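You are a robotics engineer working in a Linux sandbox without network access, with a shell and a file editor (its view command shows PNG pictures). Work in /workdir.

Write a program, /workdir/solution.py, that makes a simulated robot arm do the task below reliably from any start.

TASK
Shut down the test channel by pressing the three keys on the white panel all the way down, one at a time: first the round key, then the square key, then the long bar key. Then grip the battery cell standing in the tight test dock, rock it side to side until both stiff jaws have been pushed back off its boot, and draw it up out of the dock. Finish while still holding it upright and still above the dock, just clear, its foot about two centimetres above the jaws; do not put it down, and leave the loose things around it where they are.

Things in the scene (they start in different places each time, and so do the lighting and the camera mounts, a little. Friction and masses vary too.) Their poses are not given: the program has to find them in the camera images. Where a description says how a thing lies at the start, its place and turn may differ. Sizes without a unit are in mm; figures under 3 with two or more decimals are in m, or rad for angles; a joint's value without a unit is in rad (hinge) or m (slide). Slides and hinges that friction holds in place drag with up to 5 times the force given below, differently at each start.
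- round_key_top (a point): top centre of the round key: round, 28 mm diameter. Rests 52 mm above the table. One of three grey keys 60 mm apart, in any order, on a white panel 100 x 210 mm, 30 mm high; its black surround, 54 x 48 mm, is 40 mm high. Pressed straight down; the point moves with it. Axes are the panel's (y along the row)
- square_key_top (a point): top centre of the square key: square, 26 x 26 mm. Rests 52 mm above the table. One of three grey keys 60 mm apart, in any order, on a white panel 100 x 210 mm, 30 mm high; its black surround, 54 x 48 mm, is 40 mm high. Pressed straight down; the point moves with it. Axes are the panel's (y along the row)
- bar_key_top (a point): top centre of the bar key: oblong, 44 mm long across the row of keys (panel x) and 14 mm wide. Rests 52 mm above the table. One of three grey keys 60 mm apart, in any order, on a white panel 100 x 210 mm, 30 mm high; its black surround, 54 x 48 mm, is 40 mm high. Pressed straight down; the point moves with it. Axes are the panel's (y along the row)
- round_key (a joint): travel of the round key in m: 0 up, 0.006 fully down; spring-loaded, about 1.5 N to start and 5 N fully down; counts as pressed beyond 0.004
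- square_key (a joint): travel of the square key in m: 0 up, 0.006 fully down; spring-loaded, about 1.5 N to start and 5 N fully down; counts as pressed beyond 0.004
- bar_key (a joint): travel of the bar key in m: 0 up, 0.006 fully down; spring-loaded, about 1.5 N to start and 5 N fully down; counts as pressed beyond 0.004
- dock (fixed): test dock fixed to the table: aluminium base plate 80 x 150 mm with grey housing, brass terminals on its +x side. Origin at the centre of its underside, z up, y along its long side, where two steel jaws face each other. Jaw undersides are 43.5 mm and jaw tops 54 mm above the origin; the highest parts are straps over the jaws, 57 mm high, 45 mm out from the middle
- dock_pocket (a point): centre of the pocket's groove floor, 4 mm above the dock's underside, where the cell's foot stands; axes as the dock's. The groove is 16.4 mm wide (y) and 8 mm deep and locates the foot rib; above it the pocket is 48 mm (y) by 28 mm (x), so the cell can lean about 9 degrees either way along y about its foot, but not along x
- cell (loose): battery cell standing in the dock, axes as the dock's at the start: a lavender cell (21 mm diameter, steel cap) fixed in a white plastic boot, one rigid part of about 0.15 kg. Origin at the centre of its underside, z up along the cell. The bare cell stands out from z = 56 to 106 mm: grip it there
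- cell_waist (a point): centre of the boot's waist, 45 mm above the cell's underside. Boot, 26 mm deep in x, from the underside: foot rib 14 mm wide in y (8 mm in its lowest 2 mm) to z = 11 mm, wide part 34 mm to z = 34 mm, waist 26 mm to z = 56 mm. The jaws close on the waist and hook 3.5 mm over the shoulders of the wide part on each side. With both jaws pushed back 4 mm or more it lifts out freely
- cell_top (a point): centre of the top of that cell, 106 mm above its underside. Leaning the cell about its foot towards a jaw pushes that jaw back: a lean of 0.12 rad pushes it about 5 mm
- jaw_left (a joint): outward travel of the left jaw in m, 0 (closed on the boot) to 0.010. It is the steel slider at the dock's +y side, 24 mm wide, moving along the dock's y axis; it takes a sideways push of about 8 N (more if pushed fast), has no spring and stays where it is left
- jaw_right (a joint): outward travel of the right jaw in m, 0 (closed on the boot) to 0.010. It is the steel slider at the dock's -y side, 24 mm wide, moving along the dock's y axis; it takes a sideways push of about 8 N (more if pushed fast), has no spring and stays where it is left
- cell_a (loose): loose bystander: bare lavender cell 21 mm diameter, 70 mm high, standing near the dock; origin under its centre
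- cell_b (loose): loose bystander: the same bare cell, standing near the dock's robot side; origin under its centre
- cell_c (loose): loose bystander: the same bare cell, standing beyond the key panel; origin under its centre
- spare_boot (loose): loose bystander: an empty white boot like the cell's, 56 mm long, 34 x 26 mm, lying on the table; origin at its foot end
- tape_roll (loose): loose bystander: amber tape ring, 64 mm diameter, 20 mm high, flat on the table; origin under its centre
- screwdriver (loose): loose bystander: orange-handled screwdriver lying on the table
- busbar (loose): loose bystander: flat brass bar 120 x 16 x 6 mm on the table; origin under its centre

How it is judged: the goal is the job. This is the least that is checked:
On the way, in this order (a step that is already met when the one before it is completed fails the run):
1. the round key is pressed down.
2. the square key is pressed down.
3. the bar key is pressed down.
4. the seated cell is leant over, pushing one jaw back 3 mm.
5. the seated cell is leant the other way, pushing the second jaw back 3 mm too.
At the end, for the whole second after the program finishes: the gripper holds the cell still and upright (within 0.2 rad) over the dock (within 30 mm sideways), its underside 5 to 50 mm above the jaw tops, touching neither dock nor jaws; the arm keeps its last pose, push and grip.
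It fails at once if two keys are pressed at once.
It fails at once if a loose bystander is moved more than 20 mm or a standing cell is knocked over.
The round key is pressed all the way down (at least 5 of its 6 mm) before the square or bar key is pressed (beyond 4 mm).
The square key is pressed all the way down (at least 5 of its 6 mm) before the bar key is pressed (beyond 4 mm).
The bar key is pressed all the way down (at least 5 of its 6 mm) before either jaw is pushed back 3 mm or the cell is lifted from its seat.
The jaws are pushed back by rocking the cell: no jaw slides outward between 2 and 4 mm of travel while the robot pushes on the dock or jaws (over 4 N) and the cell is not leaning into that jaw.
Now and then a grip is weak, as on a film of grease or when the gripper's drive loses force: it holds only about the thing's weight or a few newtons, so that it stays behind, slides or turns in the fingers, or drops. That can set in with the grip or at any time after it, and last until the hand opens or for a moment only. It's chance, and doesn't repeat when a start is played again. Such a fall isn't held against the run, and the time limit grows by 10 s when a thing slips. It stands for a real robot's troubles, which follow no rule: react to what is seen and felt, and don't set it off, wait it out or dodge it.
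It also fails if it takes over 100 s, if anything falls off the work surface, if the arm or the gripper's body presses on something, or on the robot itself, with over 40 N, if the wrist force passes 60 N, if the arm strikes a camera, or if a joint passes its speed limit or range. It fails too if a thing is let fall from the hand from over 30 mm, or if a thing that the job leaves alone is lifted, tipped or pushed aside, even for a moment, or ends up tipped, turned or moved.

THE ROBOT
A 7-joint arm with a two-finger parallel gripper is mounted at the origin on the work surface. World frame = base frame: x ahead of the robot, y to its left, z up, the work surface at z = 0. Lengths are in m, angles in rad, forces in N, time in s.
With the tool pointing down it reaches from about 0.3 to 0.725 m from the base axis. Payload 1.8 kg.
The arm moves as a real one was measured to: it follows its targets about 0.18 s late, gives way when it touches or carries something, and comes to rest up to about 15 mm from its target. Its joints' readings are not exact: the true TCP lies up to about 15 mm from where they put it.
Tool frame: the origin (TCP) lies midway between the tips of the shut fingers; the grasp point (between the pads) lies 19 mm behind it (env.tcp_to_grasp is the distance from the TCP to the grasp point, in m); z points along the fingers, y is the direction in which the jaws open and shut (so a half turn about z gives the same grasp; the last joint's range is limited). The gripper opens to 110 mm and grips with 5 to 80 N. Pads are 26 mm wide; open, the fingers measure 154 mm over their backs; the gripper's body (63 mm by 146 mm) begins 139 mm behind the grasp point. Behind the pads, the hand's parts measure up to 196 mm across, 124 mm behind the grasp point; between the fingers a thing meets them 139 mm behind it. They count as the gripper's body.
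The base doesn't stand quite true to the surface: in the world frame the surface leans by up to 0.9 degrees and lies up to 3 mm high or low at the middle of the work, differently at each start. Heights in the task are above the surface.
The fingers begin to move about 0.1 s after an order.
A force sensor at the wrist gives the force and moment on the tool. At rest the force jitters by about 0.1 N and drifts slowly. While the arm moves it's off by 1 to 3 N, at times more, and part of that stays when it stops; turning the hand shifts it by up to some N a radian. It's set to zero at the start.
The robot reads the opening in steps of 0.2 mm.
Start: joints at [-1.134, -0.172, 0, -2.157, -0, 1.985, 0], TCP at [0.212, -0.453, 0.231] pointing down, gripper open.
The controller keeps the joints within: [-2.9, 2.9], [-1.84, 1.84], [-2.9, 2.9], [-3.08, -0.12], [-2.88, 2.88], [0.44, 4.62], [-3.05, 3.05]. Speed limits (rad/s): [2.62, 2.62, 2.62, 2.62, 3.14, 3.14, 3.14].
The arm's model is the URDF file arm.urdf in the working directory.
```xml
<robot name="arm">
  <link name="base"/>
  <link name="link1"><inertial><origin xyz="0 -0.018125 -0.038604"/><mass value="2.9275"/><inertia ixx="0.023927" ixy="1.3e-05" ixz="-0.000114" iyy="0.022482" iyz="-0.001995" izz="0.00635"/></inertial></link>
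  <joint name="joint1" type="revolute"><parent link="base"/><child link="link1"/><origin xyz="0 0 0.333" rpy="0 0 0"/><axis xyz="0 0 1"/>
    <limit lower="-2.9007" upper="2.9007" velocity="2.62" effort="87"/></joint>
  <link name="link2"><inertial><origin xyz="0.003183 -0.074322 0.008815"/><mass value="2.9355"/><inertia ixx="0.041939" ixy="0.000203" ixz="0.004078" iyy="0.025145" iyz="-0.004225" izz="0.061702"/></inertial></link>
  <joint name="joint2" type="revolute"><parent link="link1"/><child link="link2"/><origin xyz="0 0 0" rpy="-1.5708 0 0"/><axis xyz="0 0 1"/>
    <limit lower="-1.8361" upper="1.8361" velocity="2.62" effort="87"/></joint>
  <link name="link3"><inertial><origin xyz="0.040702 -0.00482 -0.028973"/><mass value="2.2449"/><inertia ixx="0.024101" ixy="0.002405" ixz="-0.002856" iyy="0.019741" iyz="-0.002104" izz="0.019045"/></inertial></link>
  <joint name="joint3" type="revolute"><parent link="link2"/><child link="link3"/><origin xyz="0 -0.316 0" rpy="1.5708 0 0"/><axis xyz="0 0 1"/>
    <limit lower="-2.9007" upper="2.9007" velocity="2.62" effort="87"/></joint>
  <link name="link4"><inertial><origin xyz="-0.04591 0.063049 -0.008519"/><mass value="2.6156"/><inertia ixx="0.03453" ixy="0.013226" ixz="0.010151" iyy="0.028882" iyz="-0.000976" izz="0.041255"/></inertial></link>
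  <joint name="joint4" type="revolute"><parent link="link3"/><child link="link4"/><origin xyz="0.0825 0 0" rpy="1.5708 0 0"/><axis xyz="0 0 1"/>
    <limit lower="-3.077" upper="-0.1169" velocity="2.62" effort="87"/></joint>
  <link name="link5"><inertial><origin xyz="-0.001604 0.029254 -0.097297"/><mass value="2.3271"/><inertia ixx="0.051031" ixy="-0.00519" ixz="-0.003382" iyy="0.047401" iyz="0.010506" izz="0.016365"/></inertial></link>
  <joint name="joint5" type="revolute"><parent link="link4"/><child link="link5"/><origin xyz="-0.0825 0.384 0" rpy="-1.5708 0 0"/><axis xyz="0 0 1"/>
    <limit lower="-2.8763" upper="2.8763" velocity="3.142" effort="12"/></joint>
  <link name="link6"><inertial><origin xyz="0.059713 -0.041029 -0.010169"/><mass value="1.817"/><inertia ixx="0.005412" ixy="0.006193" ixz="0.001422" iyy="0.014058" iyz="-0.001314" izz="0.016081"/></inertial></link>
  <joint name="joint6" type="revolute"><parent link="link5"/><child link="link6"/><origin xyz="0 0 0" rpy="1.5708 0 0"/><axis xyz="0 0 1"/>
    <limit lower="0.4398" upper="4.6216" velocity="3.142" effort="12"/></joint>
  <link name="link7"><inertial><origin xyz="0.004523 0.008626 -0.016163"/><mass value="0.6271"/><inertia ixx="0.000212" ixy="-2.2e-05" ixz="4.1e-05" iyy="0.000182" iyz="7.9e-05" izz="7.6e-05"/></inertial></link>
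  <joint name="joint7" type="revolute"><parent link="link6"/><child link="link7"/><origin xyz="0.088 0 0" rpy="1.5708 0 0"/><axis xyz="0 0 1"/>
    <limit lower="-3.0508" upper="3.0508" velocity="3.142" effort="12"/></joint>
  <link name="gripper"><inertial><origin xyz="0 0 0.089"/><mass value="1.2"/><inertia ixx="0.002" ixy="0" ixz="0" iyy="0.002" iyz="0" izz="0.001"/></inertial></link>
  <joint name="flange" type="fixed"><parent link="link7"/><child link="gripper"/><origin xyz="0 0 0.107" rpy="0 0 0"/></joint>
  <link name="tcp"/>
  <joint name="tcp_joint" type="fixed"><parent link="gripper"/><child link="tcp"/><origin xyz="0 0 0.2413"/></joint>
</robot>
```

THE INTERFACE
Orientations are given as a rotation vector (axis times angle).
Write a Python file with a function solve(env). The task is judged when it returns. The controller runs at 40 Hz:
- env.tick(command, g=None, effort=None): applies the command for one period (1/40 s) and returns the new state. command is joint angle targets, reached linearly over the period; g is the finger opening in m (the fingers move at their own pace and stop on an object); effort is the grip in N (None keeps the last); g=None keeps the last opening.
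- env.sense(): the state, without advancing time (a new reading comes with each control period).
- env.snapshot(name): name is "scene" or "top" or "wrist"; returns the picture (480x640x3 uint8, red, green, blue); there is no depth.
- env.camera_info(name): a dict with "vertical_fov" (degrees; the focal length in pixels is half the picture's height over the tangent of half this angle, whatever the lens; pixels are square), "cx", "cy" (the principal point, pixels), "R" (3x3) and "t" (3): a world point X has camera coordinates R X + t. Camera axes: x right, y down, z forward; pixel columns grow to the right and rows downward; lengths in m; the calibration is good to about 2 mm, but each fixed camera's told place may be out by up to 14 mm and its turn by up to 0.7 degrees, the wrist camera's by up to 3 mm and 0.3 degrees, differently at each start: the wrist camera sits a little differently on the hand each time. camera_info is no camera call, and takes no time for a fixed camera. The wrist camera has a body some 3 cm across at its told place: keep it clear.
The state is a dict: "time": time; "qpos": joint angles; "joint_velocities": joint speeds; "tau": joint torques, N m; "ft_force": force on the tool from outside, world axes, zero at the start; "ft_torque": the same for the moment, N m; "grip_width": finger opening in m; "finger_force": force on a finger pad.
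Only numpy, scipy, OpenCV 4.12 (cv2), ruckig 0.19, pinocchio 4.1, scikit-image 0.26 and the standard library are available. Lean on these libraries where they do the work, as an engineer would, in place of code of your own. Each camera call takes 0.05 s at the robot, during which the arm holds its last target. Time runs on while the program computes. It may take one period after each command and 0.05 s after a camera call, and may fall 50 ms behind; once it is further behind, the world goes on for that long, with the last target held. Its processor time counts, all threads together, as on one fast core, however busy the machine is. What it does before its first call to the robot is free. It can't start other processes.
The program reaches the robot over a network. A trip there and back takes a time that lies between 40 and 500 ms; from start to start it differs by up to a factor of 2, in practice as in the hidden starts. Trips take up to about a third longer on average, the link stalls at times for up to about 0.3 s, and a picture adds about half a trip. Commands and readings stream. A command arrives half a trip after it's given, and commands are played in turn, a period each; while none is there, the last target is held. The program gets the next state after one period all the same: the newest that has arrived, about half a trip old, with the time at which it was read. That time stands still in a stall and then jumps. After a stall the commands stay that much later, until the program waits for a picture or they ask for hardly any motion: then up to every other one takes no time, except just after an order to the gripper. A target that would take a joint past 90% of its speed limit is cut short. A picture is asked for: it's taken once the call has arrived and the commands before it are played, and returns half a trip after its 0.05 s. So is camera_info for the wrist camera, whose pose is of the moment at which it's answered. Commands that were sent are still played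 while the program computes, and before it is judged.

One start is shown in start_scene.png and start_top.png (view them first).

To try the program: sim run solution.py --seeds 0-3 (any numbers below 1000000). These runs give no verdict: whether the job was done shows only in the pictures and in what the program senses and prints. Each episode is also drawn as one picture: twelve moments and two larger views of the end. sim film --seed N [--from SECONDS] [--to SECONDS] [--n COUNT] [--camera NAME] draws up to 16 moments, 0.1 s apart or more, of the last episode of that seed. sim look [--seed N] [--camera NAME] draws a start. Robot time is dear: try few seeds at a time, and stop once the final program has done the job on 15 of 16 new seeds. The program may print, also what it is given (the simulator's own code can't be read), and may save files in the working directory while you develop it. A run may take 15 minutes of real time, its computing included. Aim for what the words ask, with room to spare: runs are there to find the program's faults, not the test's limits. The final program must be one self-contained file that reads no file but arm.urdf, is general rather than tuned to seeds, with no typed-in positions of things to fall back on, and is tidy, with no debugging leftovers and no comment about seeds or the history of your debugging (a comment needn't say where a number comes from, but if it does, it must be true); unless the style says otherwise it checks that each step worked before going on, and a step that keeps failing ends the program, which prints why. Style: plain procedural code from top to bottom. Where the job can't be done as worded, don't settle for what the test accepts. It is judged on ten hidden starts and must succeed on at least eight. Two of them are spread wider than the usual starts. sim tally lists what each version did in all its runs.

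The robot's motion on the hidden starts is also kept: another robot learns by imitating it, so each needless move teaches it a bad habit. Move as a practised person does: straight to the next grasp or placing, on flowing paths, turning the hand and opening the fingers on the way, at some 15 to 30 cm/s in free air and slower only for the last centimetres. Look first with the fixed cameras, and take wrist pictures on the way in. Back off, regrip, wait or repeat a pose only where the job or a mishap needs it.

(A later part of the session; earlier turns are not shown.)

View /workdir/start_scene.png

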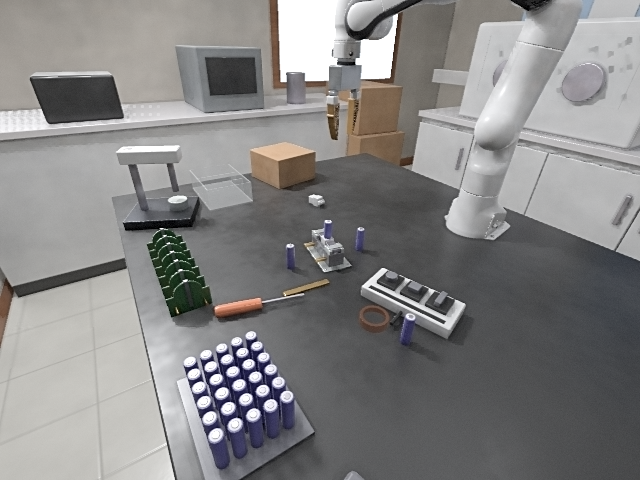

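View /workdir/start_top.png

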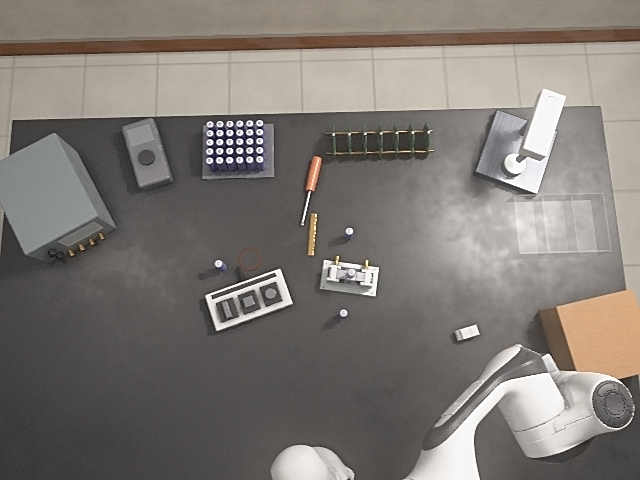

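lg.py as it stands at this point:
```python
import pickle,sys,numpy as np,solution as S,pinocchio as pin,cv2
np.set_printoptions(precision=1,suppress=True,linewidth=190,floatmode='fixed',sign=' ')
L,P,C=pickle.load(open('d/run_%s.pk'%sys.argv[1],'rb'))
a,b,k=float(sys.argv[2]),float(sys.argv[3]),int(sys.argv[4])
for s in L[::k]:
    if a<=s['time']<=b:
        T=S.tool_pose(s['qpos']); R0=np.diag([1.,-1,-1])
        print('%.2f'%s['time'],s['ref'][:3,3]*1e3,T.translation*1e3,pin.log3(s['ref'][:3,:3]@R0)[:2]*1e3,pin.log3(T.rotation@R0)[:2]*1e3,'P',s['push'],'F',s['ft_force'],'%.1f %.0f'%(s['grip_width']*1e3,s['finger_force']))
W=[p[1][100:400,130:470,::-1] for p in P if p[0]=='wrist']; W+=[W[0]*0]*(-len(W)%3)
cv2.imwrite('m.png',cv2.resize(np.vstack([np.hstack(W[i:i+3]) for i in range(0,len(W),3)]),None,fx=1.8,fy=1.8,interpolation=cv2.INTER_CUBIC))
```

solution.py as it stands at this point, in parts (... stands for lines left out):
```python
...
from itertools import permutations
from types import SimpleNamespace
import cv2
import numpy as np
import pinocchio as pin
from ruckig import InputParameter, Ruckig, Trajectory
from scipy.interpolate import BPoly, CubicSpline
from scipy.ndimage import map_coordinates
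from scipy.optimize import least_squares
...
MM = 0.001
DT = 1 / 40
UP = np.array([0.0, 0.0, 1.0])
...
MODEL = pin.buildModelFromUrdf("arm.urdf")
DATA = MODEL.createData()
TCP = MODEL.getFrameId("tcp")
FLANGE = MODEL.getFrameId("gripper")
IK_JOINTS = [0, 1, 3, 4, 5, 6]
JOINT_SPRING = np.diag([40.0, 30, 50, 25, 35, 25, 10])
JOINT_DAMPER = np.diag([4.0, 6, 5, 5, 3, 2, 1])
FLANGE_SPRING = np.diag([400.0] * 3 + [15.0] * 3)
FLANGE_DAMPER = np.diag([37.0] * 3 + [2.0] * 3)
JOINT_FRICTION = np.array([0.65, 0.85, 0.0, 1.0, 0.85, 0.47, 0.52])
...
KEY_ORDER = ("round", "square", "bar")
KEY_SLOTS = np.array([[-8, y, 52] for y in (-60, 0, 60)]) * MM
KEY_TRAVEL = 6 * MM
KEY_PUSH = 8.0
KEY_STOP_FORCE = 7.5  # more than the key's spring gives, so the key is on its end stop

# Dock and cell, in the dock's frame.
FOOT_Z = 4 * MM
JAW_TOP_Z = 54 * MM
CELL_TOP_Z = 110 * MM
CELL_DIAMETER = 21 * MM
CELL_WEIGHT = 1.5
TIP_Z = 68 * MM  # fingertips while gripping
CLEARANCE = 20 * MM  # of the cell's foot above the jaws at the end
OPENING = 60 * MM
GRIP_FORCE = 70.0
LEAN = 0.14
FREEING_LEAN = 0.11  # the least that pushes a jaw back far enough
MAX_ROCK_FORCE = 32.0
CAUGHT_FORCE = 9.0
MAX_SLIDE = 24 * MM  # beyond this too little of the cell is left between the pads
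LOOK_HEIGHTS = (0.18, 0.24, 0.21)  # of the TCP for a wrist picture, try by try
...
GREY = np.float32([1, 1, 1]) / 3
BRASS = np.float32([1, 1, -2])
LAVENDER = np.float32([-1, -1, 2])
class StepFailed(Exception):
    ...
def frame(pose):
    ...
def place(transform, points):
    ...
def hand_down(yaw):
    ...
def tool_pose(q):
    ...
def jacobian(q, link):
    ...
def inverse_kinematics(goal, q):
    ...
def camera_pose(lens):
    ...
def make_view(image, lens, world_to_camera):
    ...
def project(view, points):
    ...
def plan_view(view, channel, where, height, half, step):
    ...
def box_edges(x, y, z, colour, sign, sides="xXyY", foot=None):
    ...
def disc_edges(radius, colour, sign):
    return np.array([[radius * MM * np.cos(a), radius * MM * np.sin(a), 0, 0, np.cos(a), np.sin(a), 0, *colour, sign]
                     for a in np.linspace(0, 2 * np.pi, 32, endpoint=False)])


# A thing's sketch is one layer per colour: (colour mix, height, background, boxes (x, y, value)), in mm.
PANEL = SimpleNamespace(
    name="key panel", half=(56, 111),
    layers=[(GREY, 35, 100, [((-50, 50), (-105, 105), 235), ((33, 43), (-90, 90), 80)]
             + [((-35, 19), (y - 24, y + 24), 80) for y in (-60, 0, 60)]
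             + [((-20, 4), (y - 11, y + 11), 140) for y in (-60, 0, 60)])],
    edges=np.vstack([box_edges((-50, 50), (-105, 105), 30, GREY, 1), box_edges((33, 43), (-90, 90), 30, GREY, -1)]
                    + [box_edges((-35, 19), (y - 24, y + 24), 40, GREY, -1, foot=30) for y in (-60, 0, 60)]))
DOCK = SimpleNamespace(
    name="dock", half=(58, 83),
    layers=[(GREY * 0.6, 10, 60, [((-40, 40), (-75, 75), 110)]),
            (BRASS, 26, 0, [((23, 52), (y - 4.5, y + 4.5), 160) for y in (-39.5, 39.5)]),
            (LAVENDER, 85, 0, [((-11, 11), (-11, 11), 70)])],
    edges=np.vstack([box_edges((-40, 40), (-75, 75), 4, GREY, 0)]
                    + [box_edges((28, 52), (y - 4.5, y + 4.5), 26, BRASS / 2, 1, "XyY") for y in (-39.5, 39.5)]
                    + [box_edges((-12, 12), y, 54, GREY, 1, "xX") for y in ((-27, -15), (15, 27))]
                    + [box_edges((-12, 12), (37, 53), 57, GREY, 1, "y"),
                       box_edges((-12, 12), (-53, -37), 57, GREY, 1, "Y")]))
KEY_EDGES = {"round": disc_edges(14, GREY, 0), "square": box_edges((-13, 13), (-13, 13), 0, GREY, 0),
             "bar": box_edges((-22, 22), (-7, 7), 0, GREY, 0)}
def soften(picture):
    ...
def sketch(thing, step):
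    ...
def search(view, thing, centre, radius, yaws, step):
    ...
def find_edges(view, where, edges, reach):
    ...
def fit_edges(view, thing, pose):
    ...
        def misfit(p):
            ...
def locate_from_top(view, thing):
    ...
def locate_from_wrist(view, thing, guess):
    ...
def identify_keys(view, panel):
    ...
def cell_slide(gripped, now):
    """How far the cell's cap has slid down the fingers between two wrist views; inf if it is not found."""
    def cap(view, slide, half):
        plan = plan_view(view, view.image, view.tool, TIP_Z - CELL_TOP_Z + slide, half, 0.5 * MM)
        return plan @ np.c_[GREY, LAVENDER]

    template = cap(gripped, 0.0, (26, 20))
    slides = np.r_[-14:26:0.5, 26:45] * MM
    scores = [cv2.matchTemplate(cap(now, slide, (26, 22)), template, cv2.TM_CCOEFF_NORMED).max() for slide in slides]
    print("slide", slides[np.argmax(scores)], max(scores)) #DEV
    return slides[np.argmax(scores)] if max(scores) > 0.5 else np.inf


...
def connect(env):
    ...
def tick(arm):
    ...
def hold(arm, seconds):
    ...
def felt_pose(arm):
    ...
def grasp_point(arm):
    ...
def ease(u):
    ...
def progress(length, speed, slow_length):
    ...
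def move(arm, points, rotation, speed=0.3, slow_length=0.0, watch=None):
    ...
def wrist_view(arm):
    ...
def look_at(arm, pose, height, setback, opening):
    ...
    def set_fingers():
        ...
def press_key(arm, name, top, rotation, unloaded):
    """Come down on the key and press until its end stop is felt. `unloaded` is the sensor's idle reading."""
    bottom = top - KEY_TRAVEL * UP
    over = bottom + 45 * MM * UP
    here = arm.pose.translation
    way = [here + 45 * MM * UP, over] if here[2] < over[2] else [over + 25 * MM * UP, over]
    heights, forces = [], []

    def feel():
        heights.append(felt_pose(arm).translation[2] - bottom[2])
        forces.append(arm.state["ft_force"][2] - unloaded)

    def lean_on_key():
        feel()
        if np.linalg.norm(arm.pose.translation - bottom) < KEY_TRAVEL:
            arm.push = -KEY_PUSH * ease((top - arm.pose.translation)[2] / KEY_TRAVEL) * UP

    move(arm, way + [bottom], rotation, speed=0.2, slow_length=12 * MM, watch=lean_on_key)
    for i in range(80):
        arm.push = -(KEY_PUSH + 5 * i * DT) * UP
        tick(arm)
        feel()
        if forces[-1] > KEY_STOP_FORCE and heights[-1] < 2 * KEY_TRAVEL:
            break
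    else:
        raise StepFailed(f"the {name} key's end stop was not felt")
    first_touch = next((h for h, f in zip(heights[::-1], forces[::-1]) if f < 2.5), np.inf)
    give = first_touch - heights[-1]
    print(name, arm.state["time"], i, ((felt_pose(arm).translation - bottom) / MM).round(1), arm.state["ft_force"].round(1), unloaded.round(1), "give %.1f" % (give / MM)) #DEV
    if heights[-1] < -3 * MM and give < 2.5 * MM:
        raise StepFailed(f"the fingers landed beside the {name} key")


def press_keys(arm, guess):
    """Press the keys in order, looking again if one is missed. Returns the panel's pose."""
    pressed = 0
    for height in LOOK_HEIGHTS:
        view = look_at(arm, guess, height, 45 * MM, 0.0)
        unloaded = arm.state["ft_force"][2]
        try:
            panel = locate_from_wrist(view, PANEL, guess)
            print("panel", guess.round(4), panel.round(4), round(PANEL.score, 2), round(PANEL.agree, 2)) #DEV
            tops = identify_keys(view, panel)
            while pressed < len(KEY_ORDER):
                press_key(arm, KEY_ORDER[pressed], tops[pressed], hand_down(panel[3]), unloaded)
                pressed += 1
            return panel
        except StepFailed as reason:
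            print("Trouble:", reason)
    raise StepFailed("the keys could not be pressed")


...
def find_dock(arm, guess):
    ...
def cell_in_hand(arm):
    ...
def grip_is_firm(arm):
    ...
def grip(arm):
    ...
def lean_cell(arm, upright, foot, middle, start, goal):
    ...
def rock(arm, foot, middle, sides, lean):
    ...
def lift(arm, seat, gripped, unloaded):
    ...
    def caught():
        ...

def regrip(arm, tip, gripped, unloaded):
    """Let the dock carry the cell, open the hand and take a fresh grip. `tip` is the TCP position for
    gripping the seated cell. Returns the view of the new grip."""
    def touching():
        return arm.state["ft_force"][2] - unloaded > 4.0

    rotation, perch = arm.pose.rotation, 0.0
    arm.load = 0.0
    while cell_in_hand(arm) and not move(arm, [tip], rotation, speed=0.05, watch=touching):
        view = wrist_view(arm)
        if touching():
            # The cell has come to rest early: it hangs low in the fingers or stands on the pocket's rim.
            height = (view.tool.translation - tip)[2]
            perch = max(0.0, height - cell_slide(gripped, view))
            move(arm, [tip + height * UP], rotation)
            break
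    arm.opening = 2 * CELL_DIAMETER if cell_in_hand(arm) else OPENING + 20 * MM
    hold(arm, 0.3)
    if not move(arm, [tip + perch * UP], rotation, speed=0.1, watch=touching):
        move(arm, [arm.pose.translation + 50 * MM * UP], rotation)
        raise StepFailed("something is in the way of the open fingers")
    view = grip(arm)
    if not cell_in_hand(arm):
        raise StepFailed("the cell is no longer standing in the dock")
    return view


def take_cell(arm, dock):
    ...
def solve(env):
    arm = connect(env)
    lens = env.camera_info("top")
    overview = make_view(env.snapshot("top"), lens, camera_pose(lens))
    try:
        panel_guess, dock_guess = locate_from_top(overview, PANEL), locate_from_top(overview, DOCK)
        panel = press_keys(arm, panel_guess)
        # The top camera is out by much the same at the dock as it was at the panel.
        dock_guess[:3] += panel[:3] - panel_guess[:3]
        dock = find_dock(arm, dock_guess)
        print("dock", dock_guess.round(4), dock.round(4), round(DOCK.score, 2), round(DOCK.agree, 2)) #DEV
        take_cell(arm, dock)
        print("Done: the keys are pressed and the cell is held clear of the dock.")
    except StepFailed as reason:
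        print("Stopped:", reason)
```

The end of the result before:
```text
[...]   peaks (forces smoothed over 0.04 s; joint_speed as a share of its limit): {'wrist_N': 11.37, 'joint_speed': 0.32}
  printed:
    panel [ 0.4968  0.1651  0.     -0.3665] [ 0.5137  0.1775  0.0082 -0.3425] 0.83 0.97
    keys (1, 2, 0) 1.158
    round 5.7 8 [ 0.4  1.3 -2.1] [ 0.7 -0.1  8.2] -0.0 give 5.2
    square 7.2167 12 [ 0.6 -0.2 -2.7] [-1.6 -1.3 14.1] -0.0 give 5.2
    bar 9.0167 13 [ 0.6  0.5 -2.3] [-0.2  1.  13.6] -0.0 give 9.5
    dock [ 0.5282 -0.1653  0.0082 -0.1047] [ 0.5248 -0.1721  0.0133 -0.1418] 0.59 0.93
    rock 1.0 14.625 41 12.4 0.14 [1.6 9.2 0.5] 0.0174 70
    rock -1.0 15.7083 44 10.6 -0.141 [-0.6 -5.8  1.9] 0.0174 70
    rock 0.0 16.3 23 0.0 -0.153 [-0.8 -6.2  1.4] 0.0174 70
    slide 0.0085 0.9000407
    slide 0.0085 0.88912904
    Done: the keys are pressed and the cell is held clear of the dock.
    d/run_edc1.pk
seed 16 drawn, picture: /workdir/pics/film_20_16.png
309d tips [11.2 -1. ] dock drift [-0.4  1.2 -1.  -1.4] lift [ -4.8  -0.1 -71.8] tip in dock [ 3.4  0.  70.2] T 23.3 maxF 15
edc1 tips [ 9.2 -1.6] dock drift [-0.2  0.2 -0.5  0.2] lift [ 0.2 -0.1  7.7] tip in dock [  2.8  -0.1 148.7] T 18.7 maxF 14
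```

```bash
cd /workdir; sim film --seed 14 --from 18.3 --to 21.3 --n 16 --camera wrist; cp $(ls -t pics/part*14.png | head -1) m2.png; python3 lg.py 309d 18 21.5 3; python3 - <<'E'
import pickle,solution as S,numpy as np
L,P,C=pickle.load(open('d/run_309d.pk','rb'))
for p in P[1:]: print(p[2]['time'],S.tool_pose(p[2]['qpos']).translation.round(4),p[2]['grip_width'],p[2]['finger_force'])
E
```

View /workdir/m2.png

View /workdir/m.png

```text
picture: /workdir/pics/part_1_14.png
18.00 [ 555.2 -230.8  128.8] [ 555.9 -231.6   82.0] [-0.0  0.0] [-3.0 -4.5] P [ 0.0  0.0  0.0] F [ 0.3 -0.2 -2.4] 17.4 70
18.07 [ 555.3 -230.7  136.3] [ 555.9 -231.6   86.9] [-0.0  0.0] [-2.4 -3.5] P [ 0.0  0.0  0.0] F [ 0.5 -0.5 -2.3] 17.4 70
18.16 [ 555.4 -230.5  143.1] [ 555.7 -231.6   94.8] [-0.0  0.0] [-2.1 -3.1] P [ 0.0  0.0  0.0] F [ 0.2  0.2 -1.8] 17.4 70
18.23 [ 555.5 -230.5  147.5] [ 555.6 -231.5  101.8] [-0.0  0.0] [-2.0 -2.9] P [ 0.0  0.0  0.0] F [ 0.4  0.2 -2.0] 17.4 70
18.30 [ 555.5 -230.4  149.1] [ 555.5 -231.5  109.9] [-0.0  0.0] [-2.1 -3.1] P [ 0.0  0.0  0.0] F [-1.2 -0.5 -1.4] 17.4 70
18.38 [ 555.5 -230.4  149.3] [ 555.5 -231.5  117.8] [-0.0  0.0] [-2.2 -3.3] P [ 0.0  0.0  0.0] F [-0.2 -0.5 -1.9] 17.4 70
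18.42 [ 555.5 -230.4  149.3] [ 555.7 -231.6  122.3] [-0.0  0.0] [-2.6 -4.0] P [ 0.0  0.0  0.0] F [-0.6 -0.9 -1.8] 17.4 70
19.32 [ 555.5 -230.4  149.2] [ 556.4 -231.5  152.0] [-0.0  0.0] [-2.4 -4.9] P [ 0.0  0.0  0.0] F [ 0.2  0.3 -0.3] 21.1 0
19.40 [ 555.5 -230.4  148.0] [ 556.4 -231.5  152.0] [-0.0  0.0] [-2.4 -4.9] P [ 0.0  0.0  0.0] F [-0.0  0.3 -0.2] 21.1 0
19.48 [ 555.4 -230.5  144.9] [ 556.4 -231.5  152.0] [-0.0  0.0] [-2.4 -4.9] P [ 0.0  0.0  0.0] F [ 0.1  0.3 -0.3] 21.1 0
19.56 [ 555.4 -230.6  141.1] [ 556.4 -231.5  152.0] [-0.0  0.0] [-2.4 -4.9] P [ 0.0  0.0  0.0] F [-0.1  0.2 -0.3] 21.1 0
19.63 [ 555.3 -230.7  137.4] [ 556.2 -231.4  152.0] [-0.0  0.0] [-2.1 -4.5] P [ 0.0  0.0  0.0] F [-0.1  0.3 -0.2] 21.1 0
19.71 [ 555.3 -230.7  133.6] [ 556.0 -231.4  151.7] [-0.0  0.0] [-1.7 -3.7] P [ 0.0  0.0  0.0] F [ 0.3  0.3  0.4] 21.1 0
19.76 [ 555.2 -230.8  129.9] [ 555.8 -231.3  150.9] [-0.0  0.0] [-1.1 -2.8] P [ 0.0  0.0  0.0] F [-0.9  1.6  6.7] 14.6 29
19.82 [ 555.2 -230.8  128.0] [ 556.7 -230.6  150.7] [-0.0  0.0] [-0.5 -4.9] P [ 0.0  0.0  0.0] F [-0.7  2.0  6.1] 3.7 6
19.93 [ 555.2 -230.8  128.0] [ 558.0 -230.1  150.2] [-0.0  0.0] [-1.9 -8.4] P [ 0.0  0.0  0.0] F [-1.2  2.6 10.1] 0.7 8
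20.77 [ 555.2 -230.8  128.1] [ 562.1 -229.4  150.2] [-0.0  0.0] [ -5.2 -19.9] P [ 0.0  0.0  0.0] F [-1.6  2.7 12.5] 0.4 9
20.82 [ 555.1 -230.9  129.3] [ 562.1 -229.3  150.2] [-0.0  0.0] [ -5.2 -19.8] P [ 0.0  0.0  0.0] F [-1.4  2.6 12.6] 0.4 9
20.89 [ 555.0 -231.1  133.0] [ 562.1 -229.3  150.2] [-0.0  0.0] [ -5.2 -19.8] P [ 0.0  0.0  0.0] F [-1.4  2.8 12.6] 0.4 9
20.97 [ 554.8 -231.3  138.6] [ 562.1 -229.3  150.2] [-0.0  0.0] [ -5.2 -19.8] P [ 0.0  0.0  0.0] F [-1.6  2.9 12.6] 0.4 9
21.06 [ 554.6 -231.6  144.3] [ 562.1 -229.3  150.2] [-0.0  0.0] [ -5.2 -19.8] P [ 0.0  0.0  0.0] F [-1.5  2.7 12.6] 0.4 9
21.14 [ 554.5 -231.8  148.5] [ 562.1 -229.4  150.3] [-0.0  0.0] [ -5.3 -20.0] P [ 0.0  0.0  0.0] F [-1.7  2.8 11.8] 0.4 8
21.21 [ 554.4 -231.8  150.0] [ 562.2 -229.4  150.9] [-0.0  0.0] [ -5.8 -20.7] P [ 0.0  0.0  0.0] F [-0.8  1.8  6.6] 0.4 6
21.28 [ 554.4 -231.8  150.2] [ 561.1 -228.9  151.7] [-0.0  0.0] [ -4.4 -18.5] P [ 0.0  0.0  0.0] F [-0.7  0.9  2.8] 0.4 2
21.34 [ 554.4 -231.8  150.2] [ 559.5 -228.3  152.0] [-0.0  0.0] [ -2.2 -14.9] P [ 0.0  0.0  0.0] F [-0.2  0.5  0.7] 0.4 0
21.44 [ 554.4 -231.8  150.2] [ 557.1 -227.8  151.7] [-0.0  0.0] [ 1.5 -9.0] P [ 0.0  0.0  0.0] F [ 0.4  0.4  0.1] 0.4 0
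4.1667 [0.5591 0.126  0.1808] 0.000436 0.0
11.7083 [ 0.5495 -0.2308  0.1866] 0.05995 0.0
14.0583 [ 0.5555 -0.2304  0.0793] 0.01744 69.8626376548782
19.05 [ 0.5563 -0.2315  0.1518] 0.021146 0.08289790246635675
20.3083 [ 0.5621 -0.2294  0.1502] 0.000436 8.608426362625323
23.725 [ 0.5572 -0.2296  0.0783] 0.000436 0.0
```

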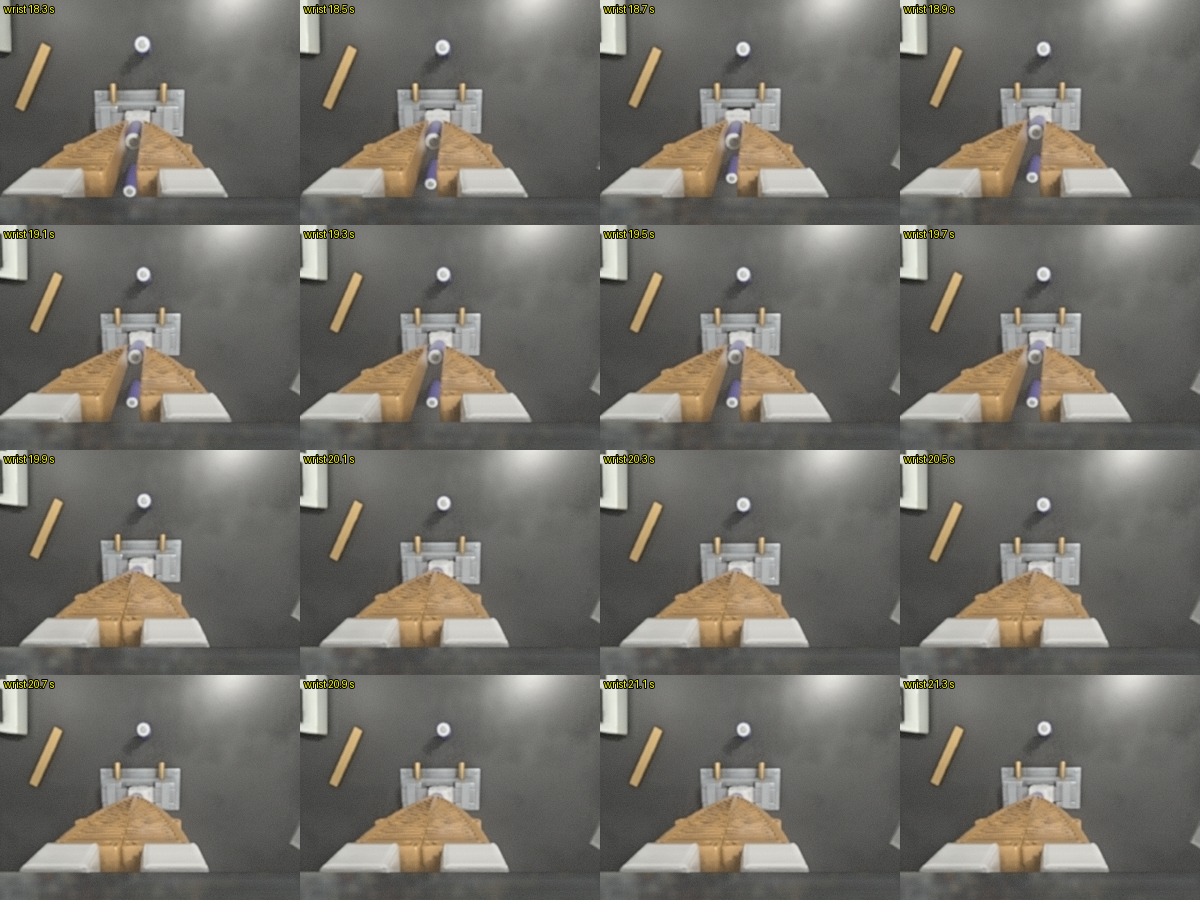

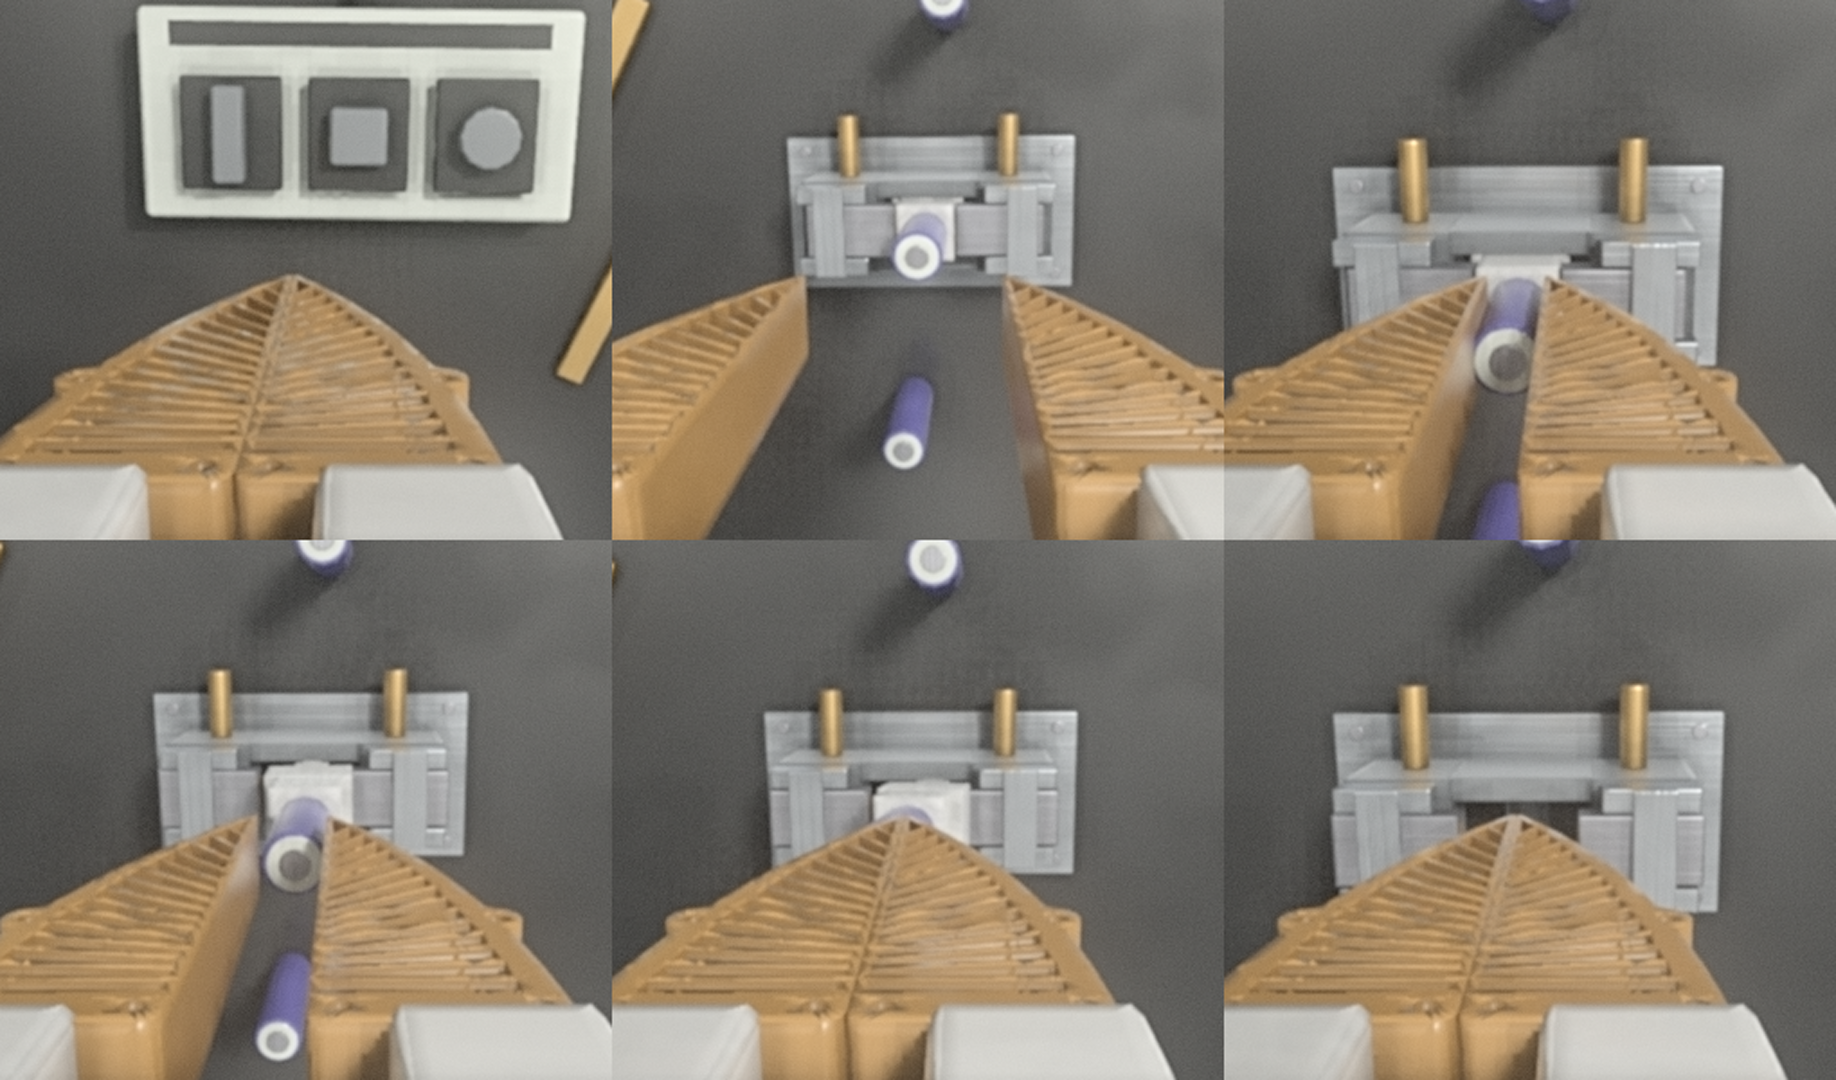

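```bash
cd /workdir; (cat solution.py; cat <<'E'
def take_cell(arm,dock):
    u=arm.state['ft_force'][2]; arm.opening=0.
    press_key(arm,'cap',dock[:3]+(CELL_TOP_Z+.005)*UP,hand_down(dock[3]),u)
E
) > touch.py; sim run touch.py --seeds 17-19 | grep -E "round|square|bar|cap|dock \[|panel"
```

```text
    panel [ 0.4498  0.1173  0.     -0.3665] [ 0.4787  0.1019  0.0096 -0.3937] 0.83 0.94
    round 5.9 16 [ 0.2  0.5 -4.2] [0.  0.5 8.4] 0.1 give 3.3
    square 7.75 17 [-0.2 -0.8 -2.7] [-1.5 -0.9 12.5] 0.1 give 6.7
    bar 9.4083 16 [ 0.3  0.7 -3.3] [-0.3  0.4  8.9] 0.1 give 6.2
    dock [ 0.6031 -0.3522  0.0096 -0.1571] [ 0.6    -0.3658  0.0094 -0.1243] 0.54 0.97
    cap 13.8083 12 [-2.3  2.9 -7.4] [-1.4  0.7  9.4] 0.5 give 1.9
    Stopped: the fingers landed beside the cap key
    panel [0.5161 0.1251 0.     0.3665] [0.5242 0.1123 0.0088 0.3346] 0.85 0.97
    round 5.8167 11 [ 1.3  1.  -3. ] [-1.2 -0.6 11.6] 0.4 give 4.1
    square 7.3167 12 [ 1.2 -0.3 -3. ] [ 0.  -2.2  9. ] 0.4 give 6.2
    bar 8.8417 12 [ 1.4 -0.2 -3.1] [ 0.7 -1.7  9.4] 0.4 give 3.8
    dock [ 0.5519 -0.1252  0.0088  0.4189] [ 0.5488 -0.1305  0.0118  0.3921] 0.55 0.93
    cap 12.575 10 [-3.6 -0.6 -6.8] [-1.4 -0.3  9. ] 0.2 give 1.8
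    Stopped: the fingers landed beside the cap key
    panel [ 0.4662  0.1386  0.     -0.5236] [ 0.4702  0.124   0.0046 -0.5413] 0.86 0.97
    round 5.7833 9 [ 1.1  0.9 -0.4] [-0.4  0.4  8.2] -0.3 give 5.9
    square 7.225 9 [-0.5 -0.8  0.1] [-1.4 -0.7 13.2] -0.3 give 5.7
    bar 8.9583 11 [ 1.1  0.9 -1.5] [-0.5  2.2  7.3] -0.3 give 6.5
    dock [ 0.4824 -0.2426  0.0046 -0.3665] [ 0.4737 -0.2529  0.006  -0.4009] 0.53 0.89
    cap 12.8 13 [-2.5  2.3 -5.2] [-1.   1.1 10. ] -0.2 give 2.0
    Stopped: the fingers landed beside the cap key
```

```bash
cd /workdir; cat > ph.py <<'E'
import pickle,glob,numpy as np,solution as S,pinocchio as pin
from scipy.optimize import least_squares
np.set_printoptions(precision=1,suppress=True,linewidth=170)
E=S.DOCK.edges; plate=E[:,2]<.005; term=np.abs(E[:,2]-.026)<1e-4; obs=[]
def add(v,g):
    d=S.locate_from_wrist(v,S.DOCK,g); obs.append((v,d,S.find_edges(v,S.frame(d),E,2.5))); return d
for f in sorted(glob.glob('d/run_*')):
    L,P,C=pickle.load(open(f,'rb')); mount=S.camera_pose(C['wrist'])*S.tool_pose(P[0][2]['qpos'])
    n,im,s=P[2]; v=S.make_view(im,C['wrist'],mount*S.tool_pose(s['qpos']).inverse())
    add(v,S.locate_from_top(S.make_view(P[0][1],C['top'],S.camera_pose(C['top'])),S.DOCK))
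L,P=pickle.load(open('d/e1.pk','rb'))
for k in (3,4,5): add(S.make_view(P[k][0],P[k][1],S.camera_pose(P[k][1])),np.array([.41,-.16,0,0]))
for name,sub in (('all',obs),('e1',obs[-3:])):
  for h in (4,6,8,10,12):
    out=[]
    for ht in (26,30,34):
        cost=0;dz=[]
        for v,d,(pts,ac,fd,ct) in sub:
            p=pts.copy(); p[plate,2]=h*1e-3; p[term,2]=ht*1e-3
            r=least_squares(lambda x:np.clip(ct/25,0,1)*np.sum((S.project(v,S.place(S.frame(x),p))-fd)*ac,1),d,loss='cauchy',f_scale=.5,x_scale=[1,1,4,10]); cost+=r.cost; dz.append(r.x[2]-d[2])
        out+=[cost,np.mean(dz)*1e3]
    print(name,h,np.array(out))
E
python3 ph.py
```

```text
all 4 [188.7  -0.  225.6  -0.1 268.2  -0.1]
all 6 [200.5  -1.9 227.1  -2.1 268.8  -2.1]
all 8 [224.1  -3.8 234.5  -4.  271.2  -4.1]
all 10 [256.6  -5.7 247.6  -6.  273.9  -6.1]
all 12 [293.4  -7.7 267.7  -7.8 277.9  -8.1]
e1 4 [30.7 -0.  37.8 -0.1 44.4 -0. ]
e1 6 [31.8 -2.  37.9 -2.1 45.  -2. ]
e1 8 [34.9 -3.8 38.2 -4.1 45.3 -4.1]
e1 10 [40.2 -5.7 39.  -6.  45.1 -6.1]
e1 12 [46.5 -7.7 41.4 -7.9 44.7 -8.1]
```

```bash
cd /workdir; python3 - <<'E'
s=open('solution.py').read()
def rep(a,b):
    global s
    assert a in s,a
    s=s.replace(a,b)
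rep("(-75, 75), 4, GREY, 0)","(-75, 75), 8, GREY, 0)"); rep("26, BRASS / 2","30, BRASS / 2"); rep("(BRASS, 26,","(BRASS, 30,")
rep("(37, 53)","(37.5, 52.5)"); rep("(-53, -37)","(-52.5, -37.5)"); rep("GREY * 0.6, 10, 60, [((-40, 40), (-75, 75), 110)]","GREY, 12, 100, [((-40, 40), (-75, 75), 180)]")
rep("TIP_Z = 68 * MM","TIP_Z = 65 * MM")
rep("heights[-1] < -3 * MM and","heights[-1] < -4.5 * MM and")
rep('''beside the {name} key")
''','''beside the {name} key")
    return heights[-1]
''')
rep('''    """Come down on the key and press until its end stop is felt. `unloaded` is the sensor's idle reading."""''','''    """Come down on the key and press until its end stop is felt; `unloaded` is the force sensor's idle
    reading. Returns how much higher than expected the stop was."""''')
rep('''    """Press the keys in order, looking again if one is missed. Returns the panel's pose."""
    pressed = 0
''','''    """Press the keys in order, looking again if one is missed. Returns the panel's pose and the
    correction to heights seen by the wrist camera that touching the keys gave."""
    stops = []
''')
rep('''            while pressed < len(KEY_ORDER):
                press_key(arm, KEY_ORDER[pressed], tops[pressed], hand_down(panel[3]), unloaded)
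                pressed += 1
            return panel
''','''            for key in range(len(stops), len(KEY_ORDER)):
                stops.append(press_key(arm, KEY_ORDER[key], tops[key], hand_down(panel[3]), unloaded))
            return panel, np.clip(np.mean(stops), -4 * MM, 4 * MM)
''')
rep("panel = press_keys(","panel, height_correction = press_keys(")
rep("        dock = find_dock(arm, dock_guess)\n","        dock = find_dock(arm, dock_guess)\n        dock[2] += height_correction\n")
rep("np.r_[-14:26:0.5, 26:45]","np.r_[-14:26:0.5, 26:80:2]"); rep("(26, 22))","(26, 26))")
i=s.index("    rotation, perch = arm"); j=s.index("    if not move(arm, [tip + perch")
s=s[:i]+'''    def blocked_or_lost():
        return touching() or not cell_in_hand(arm)

    rotation, perch = arm.pose.rotation, 0.0
    arm.load = 0.0
    seated = cell_in_hand(arm) and move(arm, [tip], rotation, speed=0.05, watch=blocked_or_lost)
    if not seated:
        move(arm, [np.r_[tip[:2], felt_pose(arm).translation[2]]], rotation)
    if not cell_in_hand(arm):
        arm.opening = OPENING + 20 * MM
        hold(arm, 0.3)
    if not seated:
        # The cell may be standing on the pocket's rim instead of in the pocket.
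        view = wrist_view(arm)
        perch = (view.tool.translation - tip)[2] - cell_slide(gripped, view)
        perch = perch if perch > 8 * MM else 0.0
    if arm.opening == 0:
        arm.opening = 2 * CELL_DIAMETER
        hold(arm, 0.3)
'''+s[j:]
open('solution.py','w').write(s)
E
sed -i 's/lift.,(V\[-1\].tool.translation-V\[-2\]/lift'"'"',(V[-1].tool.translation-V[2]/' an.py
for a in "drop 14" "drop 20" "weak 21" "behind 22"; do set -- $a; m=$1; (cat solution.py wrap.txt; echo "MODE='$m'"; cat inj.txt) > inj_$m.py; echo == $m; sim run inj_$m.py --seeds $2 | grep -v "^1 run"; done | tee out.txt;  python3 an.py $(grep -o 'run_....' out.txt | cut -c5-)
```

View /workdir/m.png

```text
== drop
seed 14: ran (27.3 s, 0.63 s of it while the program computed)
  peaks (forces smoothed over 0.04 s; joint_speed as a share of its limit): {'wrist_N': 18.82, 'joint_speed': 0.27}
  printed:
    panel [0.6031 0.1346 0.     0.2094] [0.6183 0.1159 0.0056 0.1938] 0.84 0.94
    keys (0, 1, 2) 1.176
    round 5.9667 11 [ 1.5  1.3 -1.1] [-1.   0.2 12.9] 0.2 give 5.9
    square 7.4417 10 [ 1.2 -0.2 -1.2] [-0.1 -0.8  8.1] 0.2 give 5.6
    bar 8.95 12 [ 1.8 -0.4 -1.7] [-0.4 -0.5 11.3] 0.2 give 6.4
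    dock [ 0.5641 -0.2268  0.0056  0.3665] [ 0.5544 -0.2319  0.0036  0.3227] 0.46 0.87
    rock 1.0 15.2083 45 13.6 0.14 [-3.5  9.7  0.9] 0.0177 70
    rock -1.0 17.1583 78 22.3 -0.147 [  3.9 -13.1   2.6] 0.0177 70
    rock 0.0 17.675 23 0.0 -0.169 [  5.9 -17.8   1.9] 0.0177 70
    slide 0.0245 0.84894484
    Trouble: the cell slipped on the way up
    slide 0.054 0.38006178
    slide 0.0 0.9965809
    Done: the keys are pressed and the cell is held clear of the dock.
    d/run_309d.pk
seed 14 drawn, picture: /workdir/pics/film_24_14.png
== drop
seed 20: ran (27.52 s, 0.69 s of it while the program computed)
  peaks (forces smoothed over 0.04 s; joint_speed as a share of its limit): {'wrist_N': 15.51, 'joint_speed': 0.36}
  printed:
    panel [0.4398 0.3033 0.     0.1571] [0.4551 0.319  0.0029 0.147 ] 0.88 0.96
    keys (2, 0, 1) 1.146
    round 6.15 10 [ 0.9  0.7 -2.5] [-1.3 -1.1 12.1] 0.3 give 5.0
    square 8.0 15 [ 1.   0.5 -1.8] [-2.3 -0.6 14.5] 0.3 give 5.4
    bar 9.6083 15 [ 1.3 -1.3 -2.1] [-1.2 -2.5 13. ] 0.3 give 6.5
    dock [ 0.5603 -0.3024  0.0029  0.    ] [ 0.553  -0.3141  0.0068  0.0162] 0.52 0.85
    rock 1.0 16.4083 43 12.9 0.14 [-0.5  8.8  0.3] 0.0177 70
    rock -1.0 18.075 67 18.0 -0.14 [ -0.9 -13.9   1.6] 0.0177 70
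    rock 0.0 18.6083 23 0.0 -0.132 [ 0.6 -1.6 -0.7] 0.0177 70
    slide 0.034 0.8783232
    Trouble: the cell slipped on the way up
    slide -0.014 0.3413669
    slide 0.0 0.9983937
    Done: the keys are pressed and the cell is held clear of the dock.
    d/run_bee9.pk
seed 20 drawn, picture: /workdir/pics/film_25_20.png
== weak
seed 21: ran (27.32 s, 0.66 s of it while the program computed)
  peaks (forces smoothed over 0.04 s; joint_speed as a share of its limit): {'wrist_N': 15.9, 'joint_speed': 0.33}
  printed:
    panel [ 0.6127  0.2889  0.     -0.1047] [ 0.6084  0.2705  0.0061 -0.0958] 0.87 0.97
    keys (0, 2, 1) 1.149
    round 6.575 13 [ 0.9  0.9 -1.4] [-0.9  0.5 12.7] 0.1 give 6.0
    square 8.3917 13 [-0.5 -1.7 -1.7] [ 0.1 -0.9 11.1] 0.1 give 5.8
    bar 9.9833 18 [ 0.3  0.5 -1.6] [-2.7 -1.1 13.3] 0.1 give 6.7
    dock [ 0.5533 -0.0843  0.0061 -0.3665] [ 0.552  -0.0898  0.0059 -0.3719] 0.51 0.88
    rock 1.0 16.65 55 17.4 0.14 [ 3.9 12.1  1.3] 0.0177 70
    rock -1.0 18.2167 63 16.9 -0.14 [ -4.  -10.8   0.6] 0.0177 70
    rock 0.0 18.8083 23 0.0 -0.166 [-2.6 -6.9  1.4] 0.0177 70
    Trouble: the cell slipped on the way up
    slide -0.0005 0.9364744
    slide 0.0 0.99375755
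    Done: the keys are pressed and the cell is held clear of the dock.
    d/run_50e5.pk
seed 21 drawn, picture: /workdir/pics/film_26_21.png
== behind
seed 22: ran (37.95 s, 0.67 s of it while the program computed)
  peaks (forces smoothed over 0.04 s; joint_speed as a share of its limit): {'wrist_N': 16.15, 'joint_speed': 0.31}
  printed:
    panel [ 0.5145  0.2193  0.     -0.3142] [ 0.5278  0.2227  0.0024 -0.3245] 0.84 0.95
    keys (2, 1, 0) 1.156
    round 6.5917 18 [0.8 1.2 0.1] [ 0.2 -0.4 10.2] 0.1 give 5.6
    square 8.2667 17 [ 0.3  1.1 -0.3] [-1.  -0.4 15.4] 0.1 give 7.8
    bar 9.9083 17 [ 0.7  1.1 -0. ] [-1.4  0.3 13.3] 0.1 give 6.6
    dock [ 0.6602 -0.2525  0.0024  0.1047] [ 0.6561 -0.2657  0.0038  0.1365] 0.55 0.9
    rock 1.0 16.75 53 16.4 0.14 [-1.  11.6  0.6] 0.0177 70
    rock -1.0 18.5 70 18.9 -0.145 [  2.2 -13.1   1.7] 0.0177 70
    rock 0.0 19.0167 23 0.0 -0.168 [  2.7 -12.5   1.2] 0.0177 70
    Trouble: the cell slipped on the way up
    slide 0.004 0.3767958
    Trouble: the cell slipped on the way up
    Trouble: the cell slipped on the way up
    slide 0.01 0.26909435
    Trouble: the cell slipped on the way up
    Trouble: the cell slipped on the way up
    slide 0.004 0.32726955
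    Trouble: the cell slipped on the way up
    Stopped: the cell could not be drawn out of the dock
    d/run_e2a3.pk
seed 22 drawn, picture: /workdir/pics/film_27_22.png
309d tips [11.1 -1. ] dock drift [-0.1  0.5 -0.8 -2.3] lift [ 0.1 -1.4 71.4] tip in dock [  0.9  -0.3 137.9] T 25.2 maxF 19
bee9 tips [10.4  0.1] dock drift [ 0.1  0.1 -0.7  1.5] lift [-0.2 -0.8 70.9] tip in dock [  1.5   0.  136.2] T 25.6 maxF 16
50e5 tips [13.1 -0.2] dock drift [-0.1  0.3 -1.1 -3.1] lift [ 0.2 -0.2 69. ] tip in dock [  1.8   0.3 135.1] T 25.1 maxF 17
e2a3 tips [11.3  0.1] dock drift [ 0.   0.4 -1.5 -1.3] lift [-0.6 -0.7 69.5] tip in dock [  1.1   0.4 138.3] T 35.8 maxF 18
```

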